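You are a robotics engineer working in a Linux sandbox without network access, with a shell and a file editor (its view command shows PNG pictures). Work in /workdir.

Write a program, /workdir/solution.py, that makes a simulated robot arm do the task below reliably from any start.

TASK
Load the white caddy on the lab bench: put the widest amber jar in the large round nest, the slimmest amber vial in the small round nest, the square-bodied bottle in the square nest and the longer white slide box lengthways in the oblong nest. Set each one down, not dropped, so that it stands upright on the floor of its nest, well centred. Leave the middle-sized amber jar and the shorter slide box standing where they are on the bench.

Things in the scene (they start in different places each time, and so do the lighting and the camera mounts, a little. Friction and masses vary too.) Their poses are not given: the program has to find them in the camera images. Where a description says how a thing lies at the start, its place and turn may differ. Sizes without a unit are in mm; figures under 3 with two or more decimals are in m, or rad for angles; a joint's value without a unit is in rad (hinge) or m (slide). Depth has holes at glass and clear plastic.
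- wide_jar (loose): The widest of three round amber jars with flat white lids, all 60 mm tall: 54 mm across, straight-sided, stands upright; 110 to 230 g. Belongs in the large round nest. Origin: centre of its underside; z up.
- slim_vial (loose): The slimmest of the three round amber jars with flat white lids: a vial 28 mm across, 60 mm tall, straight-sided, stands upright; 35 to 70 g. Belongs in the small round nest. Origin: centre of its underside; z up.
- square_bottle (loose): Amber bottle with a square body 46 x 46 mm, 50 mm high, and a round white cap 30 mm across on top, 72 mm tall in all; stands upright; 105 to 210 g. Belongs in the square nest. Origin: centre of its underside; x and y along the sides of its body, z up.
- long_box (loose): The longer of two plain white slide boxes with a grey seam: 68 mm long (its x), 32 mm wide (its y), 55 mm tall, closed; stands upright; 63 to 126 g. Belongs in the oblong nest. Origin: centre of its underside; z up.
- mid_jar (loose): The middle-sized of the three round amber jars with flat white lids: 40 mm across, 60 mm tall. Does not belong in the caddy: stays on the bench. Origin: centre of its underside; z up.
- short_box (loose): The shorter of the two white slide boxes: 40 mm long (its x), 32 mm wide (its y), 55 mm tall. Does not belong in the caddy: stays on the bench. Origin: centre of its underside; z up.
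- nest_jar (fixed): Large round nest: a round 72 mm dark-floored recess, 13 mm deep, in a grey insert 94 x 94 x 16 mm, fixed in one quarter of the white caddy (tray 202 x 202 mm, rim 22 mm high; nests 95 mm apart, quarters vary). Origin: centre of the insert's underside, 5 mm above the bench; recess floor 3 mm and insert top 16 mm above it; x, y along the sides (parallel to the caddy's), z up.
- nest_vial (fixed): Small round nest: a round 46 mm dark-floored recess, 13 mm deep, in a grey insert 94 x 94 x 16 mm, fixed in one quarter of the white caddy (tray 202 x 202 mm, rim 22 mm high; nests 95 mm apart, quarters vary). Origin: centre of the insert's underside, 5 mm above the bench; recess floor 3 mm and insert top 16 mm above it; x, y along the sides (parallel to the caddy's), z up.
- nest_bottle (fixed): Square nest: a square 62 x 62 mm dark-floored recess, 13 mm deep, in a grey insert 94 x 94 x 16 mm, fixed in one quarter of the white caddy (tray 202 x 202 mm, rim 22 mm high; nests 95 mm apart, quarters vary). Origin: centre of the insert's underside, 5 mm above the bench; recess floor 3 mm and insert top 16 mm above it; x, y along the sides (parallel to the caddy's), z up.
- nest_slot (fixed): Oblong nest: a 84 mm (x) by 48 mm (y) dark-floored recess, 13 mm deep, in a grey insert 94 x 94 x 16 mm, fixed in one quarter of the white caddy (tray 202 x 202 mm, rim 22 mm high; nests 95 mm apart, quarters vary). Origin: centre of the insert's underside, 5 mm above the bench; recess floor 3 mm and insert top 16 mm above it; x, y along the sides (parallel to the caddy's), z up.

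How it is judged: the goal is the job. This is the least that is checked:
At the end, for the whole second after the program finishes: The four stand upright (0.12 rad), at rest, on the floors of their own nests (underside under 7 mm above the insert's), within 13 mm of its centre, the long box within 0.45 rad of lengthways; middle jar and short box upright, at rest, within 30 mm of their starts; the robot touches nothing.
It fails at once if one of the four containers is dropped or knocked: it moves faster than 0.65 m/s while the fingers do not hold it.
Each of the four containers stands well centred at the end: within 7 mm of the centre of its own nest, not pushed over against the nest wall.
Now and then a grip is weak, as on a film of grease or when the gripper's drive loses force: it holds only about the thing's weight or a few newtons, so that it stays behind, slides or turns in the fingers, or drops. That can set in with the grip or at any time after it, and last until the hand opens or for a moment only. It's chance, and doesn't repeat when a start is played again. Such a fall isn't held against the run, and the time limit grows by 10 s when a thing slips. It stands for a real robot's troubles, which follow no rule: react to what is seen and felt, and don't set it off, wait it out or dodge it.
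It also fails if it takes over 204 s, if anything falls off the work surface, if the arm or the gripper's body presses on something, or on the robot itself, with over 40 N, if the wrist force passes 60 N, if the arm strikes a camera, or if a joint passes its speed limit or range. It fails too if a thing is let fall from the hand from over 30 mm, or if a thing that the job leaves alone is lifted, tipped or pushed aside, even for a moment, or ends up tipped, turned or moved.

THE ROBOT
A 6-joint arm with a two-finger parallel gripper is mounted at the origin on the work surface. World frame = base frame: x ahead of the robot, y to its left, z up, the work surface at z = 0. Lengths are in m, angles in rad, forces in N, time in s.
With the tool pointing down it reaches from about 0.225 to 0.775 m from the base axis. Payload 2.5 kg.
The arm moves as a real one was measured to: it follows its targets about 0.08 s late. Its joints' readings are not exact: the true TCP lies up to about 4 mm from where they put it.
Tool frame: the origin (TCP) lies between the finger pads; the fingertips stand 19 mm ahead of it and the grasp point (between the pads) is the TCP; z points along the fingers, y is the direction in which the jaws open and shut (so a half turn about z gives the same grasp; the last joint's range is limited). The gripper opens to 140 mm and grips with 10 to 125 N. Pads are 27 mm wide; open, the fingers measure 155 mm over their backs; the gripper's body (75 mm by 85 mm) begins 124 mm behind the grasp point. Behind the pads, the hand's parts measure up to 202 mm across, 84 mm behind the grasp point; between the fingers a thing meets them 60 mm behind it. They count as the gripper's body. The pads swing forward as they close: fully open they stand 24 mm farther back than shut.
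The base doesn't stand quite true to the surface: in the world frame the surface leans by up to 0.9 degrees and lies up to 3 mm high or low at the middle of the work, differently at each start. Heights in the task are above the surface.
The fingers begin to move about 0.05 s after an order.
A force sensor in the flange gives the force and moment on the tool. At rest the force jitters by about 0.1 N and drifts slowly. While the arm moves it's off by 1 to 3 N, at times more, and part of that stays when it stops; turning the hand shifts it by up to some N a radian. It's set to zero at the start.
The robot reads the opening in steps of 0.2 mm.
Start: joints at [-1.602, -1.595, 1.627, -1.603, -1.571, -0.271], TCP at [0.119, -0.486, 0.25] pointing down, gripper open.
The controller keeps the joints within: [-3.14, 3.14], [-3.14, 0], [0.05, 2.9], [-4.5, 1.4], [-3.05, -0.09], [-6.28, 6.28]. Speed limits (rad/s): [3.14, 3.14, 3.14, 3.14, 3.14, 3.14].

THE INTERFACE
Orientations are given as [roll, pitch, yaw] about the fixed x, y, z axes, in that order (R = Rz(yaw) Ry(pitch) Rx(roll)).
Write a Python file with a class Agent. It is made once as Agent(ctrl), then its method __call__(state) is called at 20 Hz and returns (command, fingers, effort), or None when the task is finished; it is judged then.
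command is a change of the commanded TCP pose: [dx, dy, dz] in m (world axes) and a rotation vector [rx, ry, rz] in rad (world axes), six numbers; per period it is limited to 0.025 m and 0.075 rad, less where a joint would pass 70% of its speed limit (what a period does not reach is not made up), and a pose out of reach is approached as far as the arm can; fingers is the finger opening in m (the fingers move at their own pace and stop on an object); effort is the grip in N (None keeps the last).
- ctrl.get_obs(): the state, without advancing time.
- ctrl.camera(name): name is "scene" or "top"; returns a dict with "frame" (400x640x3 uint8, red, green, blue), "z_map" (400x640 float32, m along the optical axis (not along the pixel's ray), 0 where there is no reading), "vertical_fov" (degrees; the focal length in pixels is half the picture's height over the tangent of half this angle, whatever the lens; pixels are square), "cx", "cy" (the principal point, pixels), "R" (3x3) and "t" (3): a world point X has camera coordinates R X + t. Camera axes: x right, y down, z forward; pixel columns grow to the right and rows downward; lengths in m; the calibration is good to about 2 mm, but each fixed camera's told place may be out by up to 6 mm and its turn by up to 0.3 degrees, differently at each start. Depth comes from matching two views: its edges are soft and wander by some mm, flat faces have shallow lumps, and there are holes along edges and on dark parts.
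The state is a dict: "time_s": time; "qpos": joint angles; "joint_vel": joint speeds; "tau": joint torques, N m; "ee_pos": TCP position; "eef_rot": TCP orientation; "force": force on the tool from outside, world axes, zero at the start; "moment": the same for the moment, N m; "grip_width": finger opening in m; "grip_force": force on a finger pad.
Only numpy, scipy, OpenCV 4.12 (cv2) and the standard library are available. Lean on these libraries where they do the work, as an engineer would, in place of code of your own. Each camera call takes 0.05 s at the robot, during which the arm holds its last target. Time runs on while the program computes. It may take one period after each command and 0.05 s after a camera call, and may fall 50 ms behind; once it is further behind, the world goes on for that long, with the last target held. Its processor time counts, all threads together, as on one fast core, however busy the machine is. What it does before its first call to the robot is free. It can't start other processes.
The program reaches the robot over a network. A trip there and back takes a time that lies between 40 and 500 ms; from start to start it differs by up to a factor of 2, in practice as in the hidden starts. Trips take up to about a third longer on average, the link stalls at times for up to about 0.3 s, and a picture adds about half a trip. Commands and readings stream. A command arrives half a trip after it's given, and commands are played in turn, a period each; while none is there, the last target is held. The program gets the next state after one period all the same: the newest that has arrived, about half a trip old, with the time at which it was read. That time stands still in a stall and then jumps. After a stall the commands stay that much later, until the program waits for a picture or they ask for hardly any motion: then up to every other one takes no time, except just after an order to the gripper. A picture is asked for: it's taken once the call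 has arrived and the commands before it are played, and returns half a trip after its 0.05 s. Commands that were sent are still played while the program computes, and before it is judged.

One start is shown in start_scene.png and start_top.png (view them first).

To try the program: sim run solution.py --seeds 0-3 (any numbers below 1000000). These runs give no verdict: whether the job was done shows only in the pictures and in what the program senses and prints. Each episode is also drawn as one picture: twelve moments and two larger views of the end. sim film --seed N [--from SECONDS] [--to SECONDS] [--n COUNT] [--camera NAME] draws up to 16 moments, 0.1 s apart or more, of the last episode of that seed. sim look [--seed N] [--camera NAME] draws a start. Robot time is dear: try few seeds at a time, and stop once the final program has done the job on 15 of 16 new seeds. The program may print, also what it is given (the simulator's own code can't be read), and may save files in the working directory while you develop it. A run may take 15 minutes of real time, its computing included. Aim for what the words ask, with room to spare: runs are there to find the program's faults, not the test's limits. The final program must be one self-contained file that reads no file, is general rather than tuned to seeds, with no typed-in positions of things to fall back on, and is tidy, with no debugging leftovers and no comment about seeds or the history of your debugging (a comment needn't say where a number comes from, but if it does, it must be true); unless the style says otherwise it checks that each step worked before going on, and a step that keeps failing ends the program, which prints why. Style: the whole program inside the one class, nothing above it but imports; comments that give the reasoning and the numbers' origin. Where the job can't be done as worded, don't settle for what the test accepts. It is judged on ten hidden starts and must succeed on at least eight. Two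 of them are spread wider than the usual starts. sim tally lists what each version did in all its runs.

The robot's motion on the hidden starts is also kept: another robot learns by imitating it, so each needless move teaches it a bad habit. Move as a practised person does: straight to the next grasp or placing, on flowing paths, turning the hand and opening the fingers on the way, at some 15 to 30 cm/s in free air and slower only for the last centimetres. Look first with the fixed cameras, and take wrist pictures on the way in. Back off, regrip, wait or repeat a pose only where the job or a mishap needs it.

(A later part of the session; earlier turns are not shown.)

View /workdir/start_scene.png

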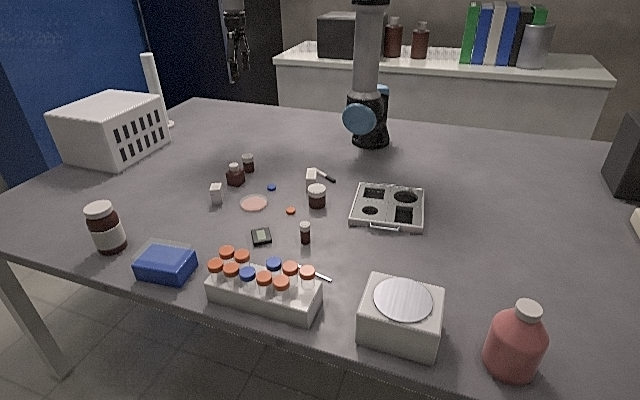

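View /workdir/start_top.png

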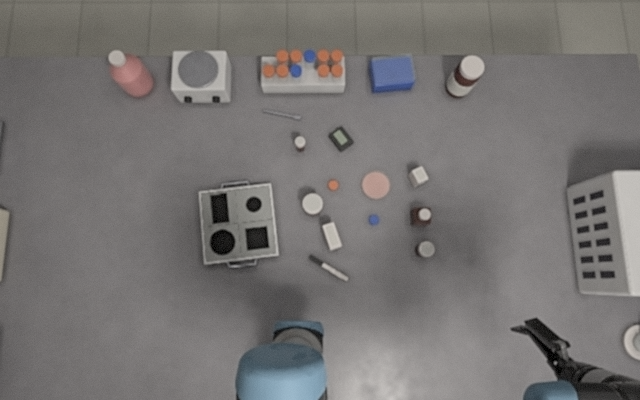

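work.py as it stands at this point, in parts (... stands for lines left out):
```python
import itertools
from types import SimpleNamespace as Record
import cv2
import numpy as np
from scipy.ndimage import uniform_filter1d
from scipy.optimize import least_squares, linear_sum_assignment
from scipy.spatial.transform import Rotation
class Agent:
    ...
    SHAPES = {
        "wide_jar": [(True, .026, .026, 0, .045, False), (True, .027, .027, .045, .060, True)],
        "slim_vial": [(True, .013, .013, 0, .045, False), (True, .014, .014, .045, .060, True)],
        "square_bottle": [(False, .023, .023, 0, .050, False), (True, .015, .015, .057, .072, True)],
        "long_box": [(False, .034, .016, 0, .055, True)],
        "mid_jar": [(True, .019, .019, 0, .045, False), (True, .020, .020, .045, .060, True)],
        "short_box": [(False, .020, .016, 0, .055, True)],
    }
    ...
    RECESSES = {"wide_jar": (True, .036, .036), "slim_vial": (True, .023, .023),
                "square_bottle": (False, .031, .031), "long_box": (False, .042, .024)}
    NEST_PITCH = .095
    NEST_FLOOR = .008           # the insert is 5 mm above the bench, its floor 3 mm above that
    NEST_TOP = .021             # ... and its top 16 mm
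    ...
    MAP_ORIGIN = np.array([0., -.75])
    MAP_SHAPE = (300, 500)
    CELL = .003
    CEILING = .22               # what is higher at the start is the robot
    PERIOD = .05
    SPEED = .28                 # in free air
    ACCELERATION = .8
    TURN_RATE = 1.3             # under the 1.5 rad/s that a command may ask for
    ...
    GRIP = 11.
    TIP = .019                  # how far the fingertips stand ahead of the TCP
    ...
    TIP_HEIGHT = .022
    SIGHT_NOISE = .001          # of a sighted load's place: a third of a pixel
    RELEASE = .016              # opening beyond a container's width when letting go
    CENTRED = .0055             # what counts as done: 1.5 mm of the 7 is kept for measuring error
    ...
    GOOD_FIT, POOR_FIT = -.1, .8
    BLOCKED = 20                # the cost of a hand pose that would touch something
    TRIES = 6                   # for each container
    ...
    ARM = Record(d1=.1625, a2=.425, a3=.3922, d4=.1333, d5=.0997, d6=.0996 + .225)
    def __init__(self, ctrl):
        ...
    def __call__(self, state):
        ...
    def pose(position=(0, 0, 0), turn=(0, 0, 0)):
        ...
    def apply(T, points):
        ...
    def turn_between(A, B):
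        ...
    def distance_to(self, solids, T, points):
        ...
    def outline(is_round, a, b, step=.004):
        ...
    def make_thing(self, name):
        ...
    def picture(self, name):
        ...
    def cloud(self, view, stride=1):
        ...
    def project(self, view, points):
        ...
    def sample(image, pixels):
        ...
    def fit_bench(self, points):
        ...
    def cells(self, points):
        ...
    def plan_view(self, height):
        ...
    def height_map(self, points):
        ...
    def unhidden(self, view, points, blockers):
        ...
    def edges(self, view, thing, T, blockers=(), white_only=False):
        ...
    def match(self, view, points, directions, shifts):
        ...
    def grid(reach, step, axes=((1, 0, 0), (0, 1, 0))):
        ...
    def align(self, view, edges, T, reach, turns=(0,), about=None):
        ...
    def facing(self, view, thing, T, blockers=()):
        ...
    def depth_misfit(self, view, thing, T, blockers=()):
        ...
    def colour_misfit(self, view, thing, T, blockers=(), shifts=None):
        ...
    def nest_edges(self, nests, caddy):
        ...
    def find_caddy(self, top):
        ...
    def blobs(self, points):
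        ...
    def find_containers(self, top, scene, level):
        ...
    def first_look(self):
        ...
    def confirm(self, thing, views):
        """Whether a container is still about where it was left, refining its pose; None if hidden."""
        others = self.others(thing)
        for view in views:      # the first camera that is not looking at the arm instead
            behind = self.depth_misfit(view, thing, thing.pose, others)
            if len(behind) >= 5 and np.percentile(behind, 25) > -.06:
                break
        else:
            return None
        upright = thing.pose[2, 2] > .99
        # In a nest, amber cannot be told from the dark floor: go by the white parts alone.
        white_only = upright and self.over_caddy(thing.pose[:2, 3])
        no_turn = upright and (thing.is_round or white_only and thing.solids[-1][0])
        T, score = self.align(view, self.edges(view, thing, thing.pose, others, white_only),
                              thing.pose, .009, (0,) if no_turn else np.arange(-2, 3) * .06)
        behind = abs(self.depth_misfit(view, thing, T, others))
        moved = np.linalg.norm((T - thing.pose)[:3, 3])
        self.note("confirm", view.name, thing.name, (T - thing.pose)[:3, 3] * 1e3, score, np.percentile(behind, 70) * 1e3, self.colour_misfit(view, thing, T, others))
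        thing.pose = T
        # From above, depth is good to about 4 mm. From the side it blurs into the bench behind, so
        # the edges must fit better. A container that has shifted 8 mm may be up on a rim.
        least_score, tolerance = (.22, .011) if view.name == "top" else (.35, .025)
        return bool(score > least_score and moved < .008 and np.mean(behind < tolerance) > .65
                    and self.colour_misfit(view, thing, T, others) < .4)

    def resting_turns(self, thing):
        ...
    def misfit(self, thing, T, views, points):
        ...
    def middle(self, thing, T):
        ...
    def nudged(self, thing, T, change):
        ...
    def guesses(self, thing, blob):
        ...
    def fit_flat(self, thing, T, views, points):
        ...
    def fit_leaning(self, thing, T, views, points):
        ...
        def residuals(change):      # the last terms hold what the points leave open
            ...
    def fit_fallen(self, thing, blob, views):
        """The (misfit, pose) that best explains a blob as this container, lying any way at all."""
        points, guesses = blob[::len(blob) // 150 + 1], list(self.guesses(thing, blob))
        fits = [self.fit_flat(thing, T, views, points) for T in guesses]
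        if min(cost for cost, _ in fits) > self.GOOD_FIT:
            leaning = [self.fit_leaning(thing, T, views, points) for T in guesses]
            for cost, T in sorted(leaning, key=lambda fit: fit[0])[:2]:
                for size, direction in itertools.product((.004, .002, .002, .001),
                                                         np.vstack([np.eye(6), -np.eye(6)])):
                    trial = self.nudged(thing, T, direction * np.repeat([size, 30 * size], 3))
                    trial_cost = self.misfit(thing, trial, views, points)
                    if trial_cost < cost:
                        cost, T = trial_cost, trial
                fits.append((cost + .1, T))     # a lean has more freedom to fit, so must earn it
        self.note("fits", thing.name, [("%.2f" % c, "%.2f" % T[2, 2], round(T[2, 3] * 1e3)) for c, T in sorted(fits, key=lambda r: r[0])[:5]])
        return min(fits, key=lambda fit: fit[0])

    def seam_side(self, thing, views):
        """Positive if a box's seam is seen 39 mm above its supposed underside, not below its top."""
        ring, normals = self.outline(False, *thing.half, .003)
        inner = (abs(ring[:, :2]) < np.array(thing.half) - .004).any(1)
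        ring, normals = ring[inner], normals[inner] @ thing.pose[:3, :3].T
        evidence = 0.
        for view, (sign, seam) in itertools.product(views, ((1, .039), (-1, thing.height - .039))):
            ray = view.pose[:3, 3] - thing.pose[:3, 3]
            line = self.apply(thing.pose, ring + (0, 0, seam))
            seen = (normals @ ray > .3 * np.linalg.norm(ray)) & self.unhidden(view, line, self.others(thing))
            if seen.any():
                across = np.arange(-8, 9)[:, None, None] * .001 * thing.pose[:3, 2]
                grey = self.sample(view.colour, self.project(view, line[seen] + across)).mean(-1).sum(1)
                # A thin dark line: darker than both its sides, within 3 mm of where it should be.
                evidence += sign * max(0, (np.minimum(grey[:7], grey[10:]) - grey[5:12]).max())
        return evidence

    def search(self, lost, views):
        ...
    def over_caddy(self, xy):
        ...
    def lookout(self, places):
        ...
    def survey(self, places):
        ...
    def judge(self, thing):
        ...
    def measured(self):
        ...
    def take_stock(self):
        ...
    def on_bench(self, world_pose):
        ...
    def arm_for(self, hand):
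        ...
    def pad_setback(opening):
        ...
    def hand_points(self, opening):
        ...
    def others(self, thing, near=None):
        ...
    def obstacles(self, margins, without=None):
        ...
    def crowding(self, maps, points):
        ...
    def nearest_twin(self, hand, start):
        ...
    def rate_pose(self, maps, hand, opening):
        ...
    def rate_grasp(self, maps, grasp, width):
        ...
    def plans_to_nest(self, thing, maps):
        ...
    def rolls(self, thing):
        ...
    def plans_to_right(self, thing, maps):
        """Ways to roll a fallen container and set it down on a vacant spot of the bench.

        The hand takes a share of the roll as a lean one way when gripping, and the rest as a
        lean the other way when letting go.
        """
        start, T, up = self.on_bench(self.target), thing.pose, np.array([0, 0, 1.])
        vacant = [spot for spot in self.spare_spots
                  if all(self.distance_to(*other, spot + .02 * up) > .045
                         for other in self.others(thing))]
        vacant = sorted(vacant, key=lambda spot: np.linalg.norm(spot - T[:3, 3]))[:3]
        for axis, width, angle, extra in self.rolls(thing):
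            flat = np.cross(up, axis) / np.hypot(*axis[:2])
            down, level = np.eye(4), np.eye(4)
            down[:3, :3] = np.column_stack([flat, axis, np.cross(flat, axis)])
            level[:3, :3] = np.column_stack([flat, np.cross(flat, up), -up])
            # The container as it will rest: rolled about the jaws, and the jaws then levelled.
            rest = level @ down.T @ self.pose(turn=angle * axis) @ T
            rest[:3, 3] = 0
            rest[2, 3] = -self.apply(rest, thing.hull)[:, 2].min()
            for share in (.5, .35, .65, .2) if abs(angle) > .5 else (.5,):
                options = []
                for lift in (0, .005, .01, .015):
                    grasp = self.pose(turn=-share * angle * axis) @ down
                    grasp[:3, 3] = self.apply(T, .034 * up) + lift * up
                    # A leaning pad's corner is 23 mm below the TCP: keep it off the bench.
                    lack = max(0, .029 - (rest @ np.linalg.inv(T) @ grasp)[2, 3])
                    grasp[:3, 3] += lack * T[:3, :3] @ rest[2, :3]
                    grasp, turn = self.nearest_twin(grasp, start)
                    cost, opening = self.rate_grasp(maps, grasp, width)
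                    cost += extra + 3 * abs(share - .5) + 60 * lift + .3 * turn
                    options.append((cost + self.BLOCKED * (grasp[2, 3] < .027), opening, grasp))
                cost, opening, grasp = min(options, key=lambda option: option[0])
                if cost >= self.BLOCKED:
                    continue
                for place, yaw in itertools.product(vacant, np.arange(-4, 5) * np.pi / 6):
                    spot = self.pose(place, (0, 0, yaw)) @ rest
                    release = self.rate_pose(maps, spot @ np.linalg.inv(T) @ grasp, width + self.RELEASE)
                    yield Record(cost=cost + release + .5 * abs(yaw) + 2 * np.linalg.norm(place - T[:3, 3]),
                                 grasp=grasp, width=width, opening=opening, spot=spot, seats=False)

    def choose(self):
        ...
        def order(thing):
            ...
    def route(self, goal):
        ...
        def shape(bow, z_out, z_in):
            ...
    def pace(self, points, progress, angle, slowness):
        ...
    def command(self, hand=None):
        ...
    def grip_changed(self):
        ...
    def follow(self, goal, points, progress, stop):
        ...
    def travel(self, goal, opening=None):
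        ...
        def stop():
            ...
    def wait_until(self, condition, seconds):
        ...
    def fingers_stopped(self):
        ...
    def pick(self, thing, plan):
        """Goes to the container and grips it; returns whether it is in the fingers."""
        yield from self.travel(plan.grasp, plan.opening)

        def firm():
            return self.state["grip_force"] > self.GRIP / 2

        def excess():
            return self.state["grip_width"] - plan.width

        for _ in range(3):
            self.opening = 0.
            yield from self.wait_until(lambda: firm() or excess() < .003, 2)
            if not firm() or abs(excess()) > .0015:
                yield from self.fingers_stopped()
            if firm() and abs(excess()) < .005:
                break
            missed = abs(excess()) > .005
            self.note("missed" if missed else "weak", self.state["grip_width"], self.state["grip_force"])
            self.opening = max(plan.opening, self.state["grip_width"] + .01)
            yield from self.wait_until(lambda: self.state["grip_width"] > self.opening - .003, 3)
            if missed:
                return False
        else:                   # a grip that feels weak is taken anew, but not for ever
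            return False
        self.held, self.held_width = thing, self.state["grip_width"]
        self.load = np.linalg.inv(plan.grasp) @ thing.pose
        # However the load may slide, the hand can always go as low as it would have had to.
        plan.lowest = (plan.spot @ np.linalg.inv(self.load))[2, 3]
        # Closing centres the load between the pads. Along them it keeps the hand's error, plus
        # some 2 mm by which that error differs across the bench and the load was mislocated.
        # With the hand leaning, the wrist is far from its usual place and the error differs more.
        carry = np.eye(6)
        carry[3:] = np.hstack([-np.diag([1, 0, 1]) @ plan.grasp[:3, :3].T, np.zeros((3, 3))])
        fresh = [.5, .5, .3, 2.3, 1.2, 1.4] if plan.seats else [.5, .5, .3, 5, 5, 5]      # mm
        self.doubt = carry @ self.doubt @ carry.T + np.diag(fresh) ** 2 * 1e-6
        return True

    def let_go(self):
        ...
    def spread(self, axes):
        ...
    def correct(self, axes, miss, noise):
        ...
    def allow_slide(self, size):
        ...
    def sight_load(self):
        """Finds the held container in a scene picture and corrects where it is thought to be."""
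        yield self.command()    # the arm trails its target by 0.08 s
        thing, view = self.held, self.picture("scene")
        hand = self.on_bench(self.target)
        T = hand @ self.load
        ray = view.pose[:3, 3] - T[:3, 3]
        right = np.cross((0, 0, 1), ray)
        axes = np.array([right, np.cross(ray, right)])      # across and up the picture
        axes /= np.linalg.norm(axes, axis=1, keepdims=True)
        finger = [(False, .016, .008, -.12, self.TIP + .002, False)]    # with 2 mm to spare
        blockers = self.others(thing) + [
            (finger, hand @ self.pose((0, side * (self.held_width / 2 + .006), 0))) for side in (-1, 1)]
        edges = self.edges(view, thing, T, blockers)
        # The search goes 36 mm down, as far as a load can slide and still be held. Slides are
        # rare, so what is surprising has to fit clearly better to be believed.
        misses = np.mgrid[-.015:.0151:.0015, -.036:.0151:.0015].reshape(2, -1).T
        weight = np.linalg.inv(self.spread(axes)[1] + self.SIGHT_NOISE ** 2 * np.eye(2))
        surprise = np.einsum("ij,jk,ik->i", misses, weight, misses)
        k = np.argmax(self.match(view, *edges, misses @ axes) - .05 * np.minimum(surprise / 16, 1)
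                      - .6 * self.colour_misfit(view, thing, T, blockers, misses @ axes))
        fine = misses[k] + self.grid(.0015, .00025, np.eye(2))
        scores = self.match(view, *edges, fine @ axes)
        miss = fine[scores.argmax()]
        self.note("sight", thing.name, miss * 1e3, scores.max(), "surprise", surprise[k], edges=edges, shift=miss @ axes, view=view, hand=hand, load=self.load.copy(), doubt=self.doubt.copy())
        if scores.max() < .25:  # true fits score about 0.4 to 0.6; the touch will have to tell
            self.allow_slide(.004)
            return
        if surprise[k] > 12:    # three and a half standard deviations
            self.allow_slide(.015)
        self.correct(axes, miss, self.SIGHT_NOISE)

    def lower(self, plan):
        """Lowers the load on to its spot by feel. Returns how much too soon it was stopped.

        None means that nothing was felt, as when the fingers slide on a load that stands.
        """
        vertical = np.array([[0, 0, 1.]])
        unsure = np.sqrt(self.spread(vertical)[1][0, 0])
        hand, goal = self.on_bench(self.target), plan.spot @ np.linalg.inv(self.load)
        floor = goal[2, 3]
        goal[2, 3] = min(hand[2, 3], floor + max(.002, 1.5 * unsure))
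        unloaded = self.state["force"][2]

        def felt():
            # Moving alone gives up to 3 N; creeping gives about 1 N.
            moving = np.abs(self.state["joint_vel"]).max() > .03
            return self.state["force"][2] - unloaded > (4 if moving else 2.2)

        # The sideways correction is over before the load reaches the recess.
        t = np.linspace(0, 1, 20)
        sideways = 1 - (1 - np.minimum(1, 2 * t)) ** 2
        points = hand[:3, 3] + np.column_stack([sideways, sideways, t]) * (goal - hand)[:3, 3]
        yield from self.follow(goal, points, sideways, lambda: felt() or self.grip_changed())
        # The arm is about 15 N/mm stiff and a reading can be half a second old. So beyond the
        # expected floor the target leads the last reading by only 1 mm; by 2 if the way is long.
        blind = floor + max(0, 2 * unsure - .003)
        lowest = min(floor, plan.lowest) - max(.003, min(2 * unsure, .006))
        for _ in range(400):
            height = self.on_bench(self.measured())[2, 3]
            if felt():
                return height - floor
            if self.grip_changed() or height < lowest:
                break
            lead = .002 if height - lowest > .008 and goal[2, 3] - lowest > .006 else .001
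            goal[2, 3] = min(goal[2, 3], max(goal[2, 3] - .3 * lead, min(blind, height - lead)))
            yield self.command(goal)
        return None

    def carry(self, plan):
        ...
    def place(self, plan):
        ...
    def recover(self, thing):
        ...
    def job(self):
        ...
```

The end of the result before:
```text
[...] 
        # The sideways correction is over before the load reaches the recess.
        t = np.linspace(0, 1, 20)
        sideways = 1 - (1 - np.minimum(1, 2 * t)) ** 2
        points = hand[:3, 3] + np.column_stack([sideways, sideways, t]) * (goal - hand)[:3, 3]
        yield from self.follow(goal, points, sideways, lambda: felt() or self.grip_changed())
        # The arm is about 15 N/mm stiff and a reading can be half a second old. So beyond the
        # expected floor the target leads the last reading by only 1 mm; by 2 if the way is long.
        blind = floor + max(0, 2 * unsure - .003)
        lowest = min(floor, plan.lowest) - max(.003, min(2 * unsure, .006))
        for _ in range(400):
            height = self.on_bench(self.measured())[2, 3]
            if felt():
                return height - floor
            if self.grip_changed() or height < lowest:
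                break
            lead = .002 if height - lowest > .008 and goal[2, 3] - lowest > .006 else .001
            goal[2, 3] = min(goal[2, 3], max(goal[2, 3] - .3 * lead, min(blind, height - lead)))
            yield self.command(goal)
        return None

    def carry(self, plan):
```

```bash
cd /workdir; python3 - <<'E'
import re
s=open('work.py').read()
def rep(a,b):
    global s
    assert a in s,a
    s=s.replace(a,b)
rep('''        # However the load may slide, the hand can always go as low as it would have had to.
        plan.lowest = (plan.spot @ np.linalg.inv(self.load))[2, 3]
''','''        # However the load may slide, the hand may go 5 mm lower than planned and no more: that
        # uses up most of the fingertips' clearance.
        plan.lowest = (plan.spot @ np.linalg.inv(self.load))[2, 3] - .005
''')
rep("goal[2, 3] = min(hand[2, 3], floor + max(.002, 1.5 * unsure))","goal[2, 3] = min(hand[2, 3], max(floor, plan.lowest) + max(.002, 1.5 * unsure))")
rep('''        blind = floor + max(0, 2 * unsure - .003)
        lowest = min(floor, plan.lowest) - max(.003, min(2 * unsure, .006))
''','''        blind = max(floor, plan.lowest) + max(0, 2 * unsure - .003)
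''')
rep("height < lowest:","height < plan.lowest:")
rep("lead = .002 if height - lowest > .008 and goal[2, 3] - lowest > .006 else .001","lead = .002 if goal[2, 3] - plan.lowest > .009 else .001")
rep("-.036:.0151:.0015]","-.036:.0091:.0015]")
open('work.py','w').write(s)
E
cat > build.py <<'E'
s=open('work.py').read()
open('solution.py','w').write(''.join(l for l in s.splitlines(True) if 'self.note(' not in l))
E
python3 build.py; python3 -c "import ast;ast.parse(open('solution.py').read())"; python3 -m pyflakes solution.py 2>&1 | head; awk 'length>104{print FILENAME":"FNR": "length}' solution.py; grep -n "note\|getattr\|seed" solution.py; sed -n 1,90p solution.py; sed -n '/def pick/,/def let_go/p' solution.py
```

```text
solution.py:579: 109
solution.py:874: 105
solution.py:875: 108
import itertools
from types import SimpleNamespace as Record

import cv2
import numpy as np
from scipy.ndimage import uniform_filter1d
from scipy.optimize import least_squares, linear_sum_assignment
from scipy.spatial.transform import Rotation


class Agent:
    """Loads the caddy: look, then pick, carry, sight and set down each container.

    All planning is in the bench frame: the world frame, leaned and lifted so that the bench is
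    z = 0. Poses are 4x4 matrices. The job is one generator that yields a command per period.

    The cameras and the arm may disagree by 10 mm, more than the 7 mm allowed in a nest. So the
    scene camera sights each held container over its nest, and what that shows of the
    disagreement is carried on to the next moves.
    """

    # Solids are (round?, half x, half y, bottom, top, white?), in the task's sizes.
    # From the pictures: the lids and the cap are 15 mm high; lids overhang by about 1 mm.
    SHAPES = {
        "wide_jar": [(True, .026, .026, 0, .045, False), (True, .027, .027, .045, .060, True)],
        "slim_vial": [(True, .013, .013, 0, .045, False), (True, .014, .014, .045, .060, True)],
        "square_bottle": [(False, .023, .023, 0, .050, False), (True, .015, .015, .057, .072, True)],
        "long_box": [(False, .034, .016, 0, .055, True)],
        "mid_jar": [(True, .019, .019, 0, .045, False), (True, .020, .020, .045, .060, True)],
        "short_box": [(False, .020, .016, 0, .055, True)],
    }
    # Each container's recess: (round?, half x, half y).
    RECESSES = {"wide_jar": (True, .036, .036), "slim_vial": (True, .023, .023),
                "square_bottle": (False, .031, .031), "long_box": (False, .042, .024)}
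    NEST_PITCH = .095
    NEST_FLOOR = .008           # the insert is 5 mm above the bench, its floor 3 mm above that
    NEST_TOP = .021             # ... and its top 16 mm
    # The map of the bench covers the arm's reach in front of it, at about a pixel per cell.
    MAP_ORIGIN = np.array([0., -.75])
    MAP_SHAPE = (300, 500)
    CELL = .003
    CEILING = .22               # what is higher at the start is the robot

    PERIOD = .05
    SPEED = .28                 # in free air
    ACCELERATION = .8
    TURN_RATE = 1.3             # under the 1.5 rad/s that a command may ask for
    # Nearly five times the heaviest load's weight on each pad, yet light enough that a load which
    # meets something slides in the fingers rather than loading the wrist.
    GRIP = 11.
    TIP = .019                  # how far the fingertips stand ahead of the TCP
    # The fingertips' height above a container's underside: deep enough for a load to slide some
    # 30 mm and still be held, and 8 mm clear of the caddy's rim when it is set down.
    TIP_HEIGHT = .022
    SIGHT_NOISE = .001          # of a sighted load's place: a third of a pixel
    RELEASE = .016              # opening beyond a container's width when letting go
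    CENTRED = .0055             # what counts as done: 1.5 mm of the 7 is kept for measuring error
    # A fallen container's true pose was measured to give a misfit of -0.2 to -0.6.
    GOOD_FIT, POOR_FIT = -.1, .8
    BLOCKED = 20                # the cost of a hand pose that would touch something
    TRIES = 6                   # for each container
    # The arm has a UR5e's proportions; these are its Denavit-Hartenberg lengths, and the
    # 225 mm from flange to TCP that makes them agree with the start pose.
    ARM = Record(d1=.1625, a2=.425, a3=.3922, d4=.1333, d5=.0997, d6=.0996 + .225)

    def __init__(self, ctrl):
        cv2.setNumThreads(1)    # all threads' time counts, and the pictures are small
        self.ctrl = ctrl
        self.things = {name: self.make_thing(name) for name in self.SHAPES}
        self.loads = [self.things[name] for name in self.RECESSES]
        self.mounts, self.benches = {}, {}      # each camera's pose, and the bench as it sees it
        self.bench = None                       # the bench frame's pose in the arm's world frame
        self.caddy = self.nests = None          # poses; a nest's is where its container should stand
        self.fixtures = None                    # height map of all but the six containers
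        self.spare_spots = None                 # places for standing up a fallen container
        self.state = self.target = None         # the newest reading, and the commanded pose
        self.opening = self.next_opening = .14
        self.held = self.held_width = None
        self.load = None                        # the held container's pose in the tool frame
        self.doubt = None                       # covariance of the hand's place and the load's in it
        self.steps = self.job()

    def __call__(self, state):
        self.state = state
        try:
            return next(self.steps, None)
        except RuntimeError as reason:
            print("Giving up:", reason)
            return None

    def pick(self, thing, plan):
        """Goes to the container and grips it; returns whether it is in the fingers."""
        yield from self.travel(plan.grasp, plan.opening)

        def firm():
            return self.state["grip_force"] > self.GRIP / 2

        def excess():
            return self.state["grip_width"] - plan.width

        for _ in range(3):
            self.opening = 0.
            yield from self.wait_until(lambda: firm() or excess() < .003, 2)
            if not firm() or abs(excess()) > .0015:
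                yield from self.fingers_stopped()
            if firm() and abs(excess()) < .005:
                break
            missed = abs(excess()) > .005
            self.opening = max(plan.opening, self.state["grip_width"] + .01)
            yield from self.wait_until(lambda: self.state["grip_width"] > self.opening - .003, 3)
            if missed:
                return False
        else:                   # a grip that feels weak is taken anew, but not for ever
            return False
        self.held, self.held_width = thing, self.state["grip_width"]
        self.load = np.linalg.inv(plan.grasp) @ thing.pose
        # However the load may slide, the hand may go 5 mm lower than planned and no more: that
        # uses up most of the fingertips' clearance.
        plan.lowest = (plan.spot @ np.linalg.inv(self.load))[2, 3] - .005
        # Closing centres the load between the pads. Along them it keeps the hand's error, plus
        # some 2 mm by which that error differs across the bench and the load was mislocated.
        # With the hand leaning, the wrist is far from its usual place and the error differs more.
        carry = np.eye(6)
        carry[3:] = np.hstack([-np.diag([1, 0, 1]) @ plan.grasp[:3, :3].T, np.zeros((3, 3))])
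        fresh = [.5, .5, .3, 2.3, 1.2, 1.4] if plan.seats else [.5, .5, .3, 5, 5, 5]      # mm
        self.doubt = carry @ self.doubt @ carry.T + np.diag(fresh) ** 2 * 1e-6
        return True

    def let_go(self):
```

```bash
cd /workdir; python3 - <<'E'
s=open('work.py').read()
def rep(a,b):
    global s
    assert a in s,a
    s=s.replace(a,b)
rep('''        for _ in range(3):
            self.opening = 0.
''','''        # After a short move the readings may still be from before the fingers opened.
        if not (yield from self.wait_until(lambda: excess() > .015, 3)):
            raise RuntimeError("the fingers do not open")
        for _ in range(3):
            self.opening = 0.
''')
rep('''            seen = (normals @ ray > .3 * np.linalg.norm(ray)) & self.unhidden(view, line, self.others(thing))
''','''            seen = normals @ ray > .3 * np.linalg.norm(ray)
            seen &= self.unhidden(view, line, self.others(thing))
''')
rep('''                    release = self.rate_pose(maps, spot @ np.linalg.inv(T) @ grasp, width + self.RELEASE)
                    yield Record(cost=cost + release + .5 * abs(yaw) + 2 * np.linalg.norm(place - T[:3, 3]),
                                 grasp=grasp, width=width, opening=opening, spot=spot, seats=False)
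''','''                    hand = spot @ np.linalg.inv(T) @ grasp
                    total = (cost + self.rate_pose(maps, hand, width + self.RELEASE)
                             + .5 * abs(yaw) + 2 * np.linalg.norm(place - T[:3, 3]))
                    yield Record(cost=total, grasp=grasp, width=width, opening=opening, spot=spot,
                                 seats=False)
''')
open('work.py','w').write(s)
E
python3 build.py; sim run solution.py --seeds 100-103; sim run solution.py --seeds 104-107
```

```text
seed 100: ran (36.2 s, 0.25 s of it while the program computed)
  peaks (forces smoothed over 0.04 s; joint_speed as a share of its limit): {'wrist_N': 28.38, 'joint_speed': 0.28}
  printed:
    Caddy loaded. Seen off centre by: wide_jar 2.5 mm, slim_vial 1.4 mm, square_bottle 1.0 mm, long_box 2.1 mm
seed 101: ran (34.23 s, 0.24 s of it while the program computed)
  peaks (forces smoothed over 0.04 s; joint_speed as a share of its limit): {'wrist_N': 24.01, 'joint_speed': 0.26}
  printed:
    Caddy loaded. Seen off centre by: wide_jar 2.5 mm, slim_vial 3.5 mm, square_bottle 1.6 mm, long_box 1.8 mm
seed 102: ran (39.55 s, 0.25 s of it while the program computed)
  peaks (forces smoothed over 0.04 s; joint_speed as a share of its limit): {'wrist_N': 16.09, 'joint_speed': 0.25}
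  printed:
    Caddy loaded. Seen off centre by: wide_jar 2.5 mm, slim_vial 1.8 mm, square_bottle 1.4 mm, long_box 1.0 mm
seed 103: ran (38.03 s, 0.23 s of it while the program computed)
  peaks (forces smoothed over 0.04 s; joint_speed as a share of its limit): {'wrist_N': 13.85, 'joint_speed': 0.29}
  printed:
    Caddy loaded. Seen off centre by: wide_jar 1.1 mm, slim_vial 2.7 mm, square_bottle 0.7 mm, long_box 0.5 mm
seed 100 drawn, picture: /workdir/pics/film_27_100.png
seed 101 drawn, picture: /workdir/pics/film_27_101.png
seed 102 drawn, picture: /workdir/pics/film_27_102.png
seed 103 drawn, picture: /workdir/pics/film_27_103.png
4 run
seed 104: ran (37.12 s, 0.27 s of it while the program computed)
  peaks (forces smoothed over 0.04 s; joint_speed as a share of its limit): {'wrist_N': 28.43, 'joint_speed': 0.38}
  printed:
    Caddy loaded. Seen off centre by: wide_jar 4.0 mm, slim_vial 2.1 mm, square_bottle 3.0 mm, long_box 3.5 mm
seed 105: ran (37.94 s, 0.23 s of it while the program computed)
  peaks (forces smoothed over 0.04 s; joint_speed as a share of its limit): {'wrist_N': 12.81, 'joint_speed': 0.38}
  printed:
    Caddy loaded. Seen off centre by: wide_jar 0.5 mm, slim_vial 0.5 mm, square_bottle 1.0 mm, long_box 5.1 mm
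seed 106: ran (39.88 s, 0.28 s of it while the program computed)
  peaks (forces smoothed over 0.04 s; joint_speed as a share of its limit): {'wrist_N': 18.98, 'joint_speed': 0.38}
  printed:
    Caddy loaded. Seen off centre by: wide_jar 0.5 mm, slim_vial 1.0 mm, square_bottle 0.5 mm, long_box 2.2 mm
seed 107: ran (38.13 s, 0.33 s of it while the program computed)
  peaks (forces smoothed over 0.04 s; joint_speed as a share of its limit): {'wrist_N': 21.56, 'joint_speed': 0.35}
  printed:
    The grip on the square_bottle failed.
    Going for the square_bottle again.
    Caddy loaded. Seen off centre by: wide_jar 1.6 mm, slim_vial 1.4 mm, square_bottle 0.7 mm, long_box 1.6 mm
seed 104 drawn, picture: /workdir/pics/film_31_104.png
seed 105 drawn, picture: /workdir/pics/film_31_105.png
seed 106 drawn, picture: /workdir/pics/film_31_106.png
seed 107 drawn, picture: /workdir/pics/film_31_107.png
4 run
```

```bash
cd /workdir; sim run solution.py --seeds 108-111; sim run solution.py --seeds 112-115
```

View /workdir/pics/film_31_107.png

```text
seed 108: ran (40.83 s, 0.29 s of it while the program computed)
  peaks (forces smoothed over 0.04 s; joint_speed as a share of its limit): {'wrist_N': 21.18, 'joint_speed': 0.36}
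  printed:
    The grip on the long_box failed.
    Going for the long_box again.
    Caddy loaded. Seen off centre by: wide_jar 2.1 mm, slim_vial 1.1 mm, square_bottle 2.1 mm, long_box 0.7 mm
seed 109: ran (37.8 s, 0.47 s of it while the program computed)
  peaks (forces smoothed over 0.04 s; joint_speed as a share of its limit): {'wrist_N': 29.04, 'joint_speed': 0.34}
  printed:
    Caddy loaded. Seen off centre by: wide_jar 3.6 mm, slim_vial 1.8 mm, square_bottle 3.2 mm, long_box 3.0 mm
seed 110: ran (93.71 s, 5.08 s of it while the program computed)
  peaks (forces smoothed over 0.04 s; joint_speed as a share of its limit): {'wrist_N': 27.43, 'joint_speed': 0.45}
  printed:
    The grip on the slim_vial failed.
    Going for the slim_vial again.
    The grip on the square_bottle failed.
    Going for the slim_vial again: it has fallen.
    Going for the slim_vial again: it has fallen.
    Going for the slim_vial again.
    Going for the square_bottle again.
    Caddy loaded. Seen off centre by: wide_jar 4.0 mm, slim_vial 3.0 mm, square_bottle 2.9 mm, long_box 1.6 mm
seed 111: ran (37.35 s, 0.37 s of it while the program computed)
  peaks (forces smoothed over 0.04 s; joint_speed as a share of its limit): {'wrist_N': 30.46, 'joint_speed': 0.37}
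  printed:
    Caddy loaded. Seen off centre by: wide_jar 1.1 mm, slim_vial 0.7 mm, square_bottle 4.1 mm, long_box 1.4 mm
seed 108 drawn, picture: /workdir/pics/film_35_108.png
seed 109 drawn, picture: /workdir/pics/film_35_109.png
seed 110 drawn, picture: /workdir/pics/film_35_110.png
seed 111 drawn, picture: /workdir/pics/film_35_111.png
4 run
seed 112: ran (38.13 s, 0.23 s of it while the program computed)
  peaks (forces smoothed over 0.04 s; joint_speed as a share of its limit): {'wrist_N': 19.1, 'joint_speed': 0.42}
  printed:
    Caddy loaded. Seen off centre by: wide_jar 1.1 mm, slim_vial 1.1 mm, square_bottle 0.5 mm, long_box 5.2 mm
seed 113: ran (44.65 s, 0.23 s of it while the program computed)
  peaks (forces smoothed over 0.04 s; joint_speed as a share of its limit): {'wrist_N': 16.93, 'joint_speed': 0.4}
  printed:
    The grip on the wide_jar failed.
    Going for the wide_jar again.
    Caddy loaded. Seen off centre by: wide_jar 1.5 mm, slim_vial 2.2 mm, square_bottle 0.7 mm, long_box 1.0 mm
seed 114: ran (41.39 s, 0.23 s of it while the program computed)
  peaks (forces smoothed over 0.04 s; joint_speed as a share of its limit): {'wrist_N': 14.65, 'joint_speed': 0.39}
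  printed:
    Caddy loaded. Seen off centre by: wide_jar 0.7 mm, slim_vial 1.5 mm, square_bottle 0.5 mm, long_box 1.1 mm
seed 115: ran (40.04 s, 0.19 s of it while the program computed)
  peaks (forces smoothed over 0.04 s; joint_speed as a share of its limit): {'wrist_N': 21.06, 'joint_speed': 0.41}
  printed:
    The grip on the wide_jar failed.
    Going for the wide_jar again.
    Caddy loaded. Seen off centre by: wide_jar 4.0 mm, slim_vial 1.5 mm, square_bottle 1.1 mm, long_box 0.7 mm
seed 112 drawn, picture: /workdir/pics/film_39_112.png
seed 113 drawn, picture: /workdir/pics/film_39_113.png
seed 114 drawn, picture: /workdir/pics/film_39_114.png
seed 115 drawn, picture: /workdir/pics/film_39_115.png
4 run
```

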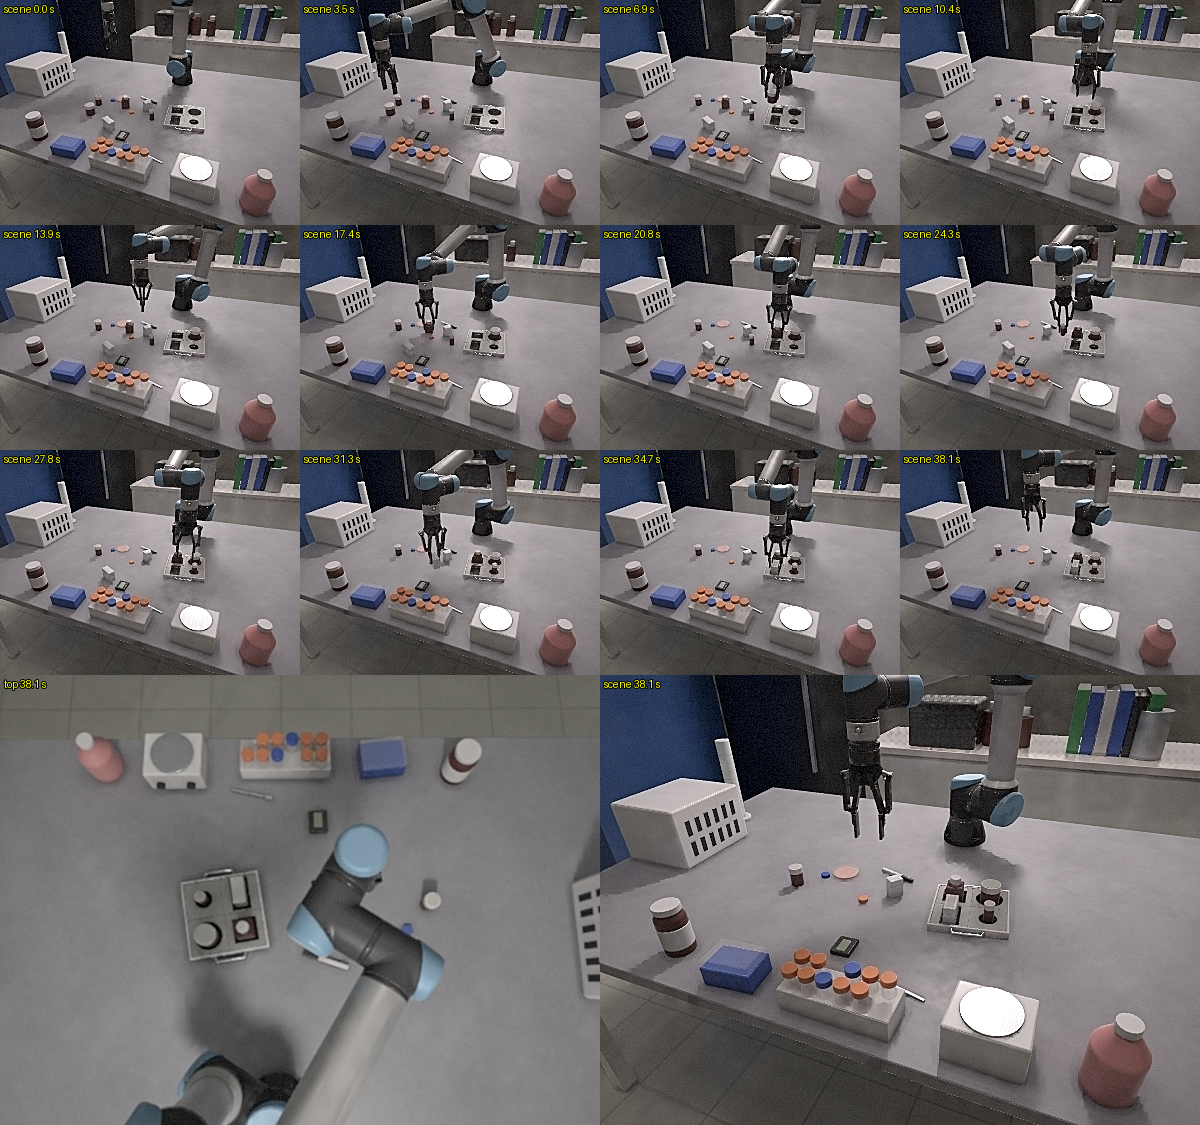

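View /workdir/pics/film_35_110.png

```bash
cd /workdir; python3 - <<'E'
import cv2,glob,numpy as np
T=[]
for s in range(100,116):
    im=cv2.imread(glob.glob(f'pics/film_*_{s}.png')[0])
    a=cv2.resize(im[55:175,50:250],(480,288),interpolation=cv2.INTER_CUBIC);b=cv2.resize(im[785:1025,700:1100],(480,288),interpolation=cv2.INTER_CUBIC)
    cv2.putText(a,str(s),(5,20),0,.7,(0,255,255),2);T.append(np.hstack([a,b]))
for k,n in ((0,'a'),(8,'b')):cv2.imwrite(n+'.png',np.vstack([np.hstack(T[k+i:k+i+2]) for i in range(0,8,2)]))
E
```

View /workdir/a.png

View /workdir/b.png

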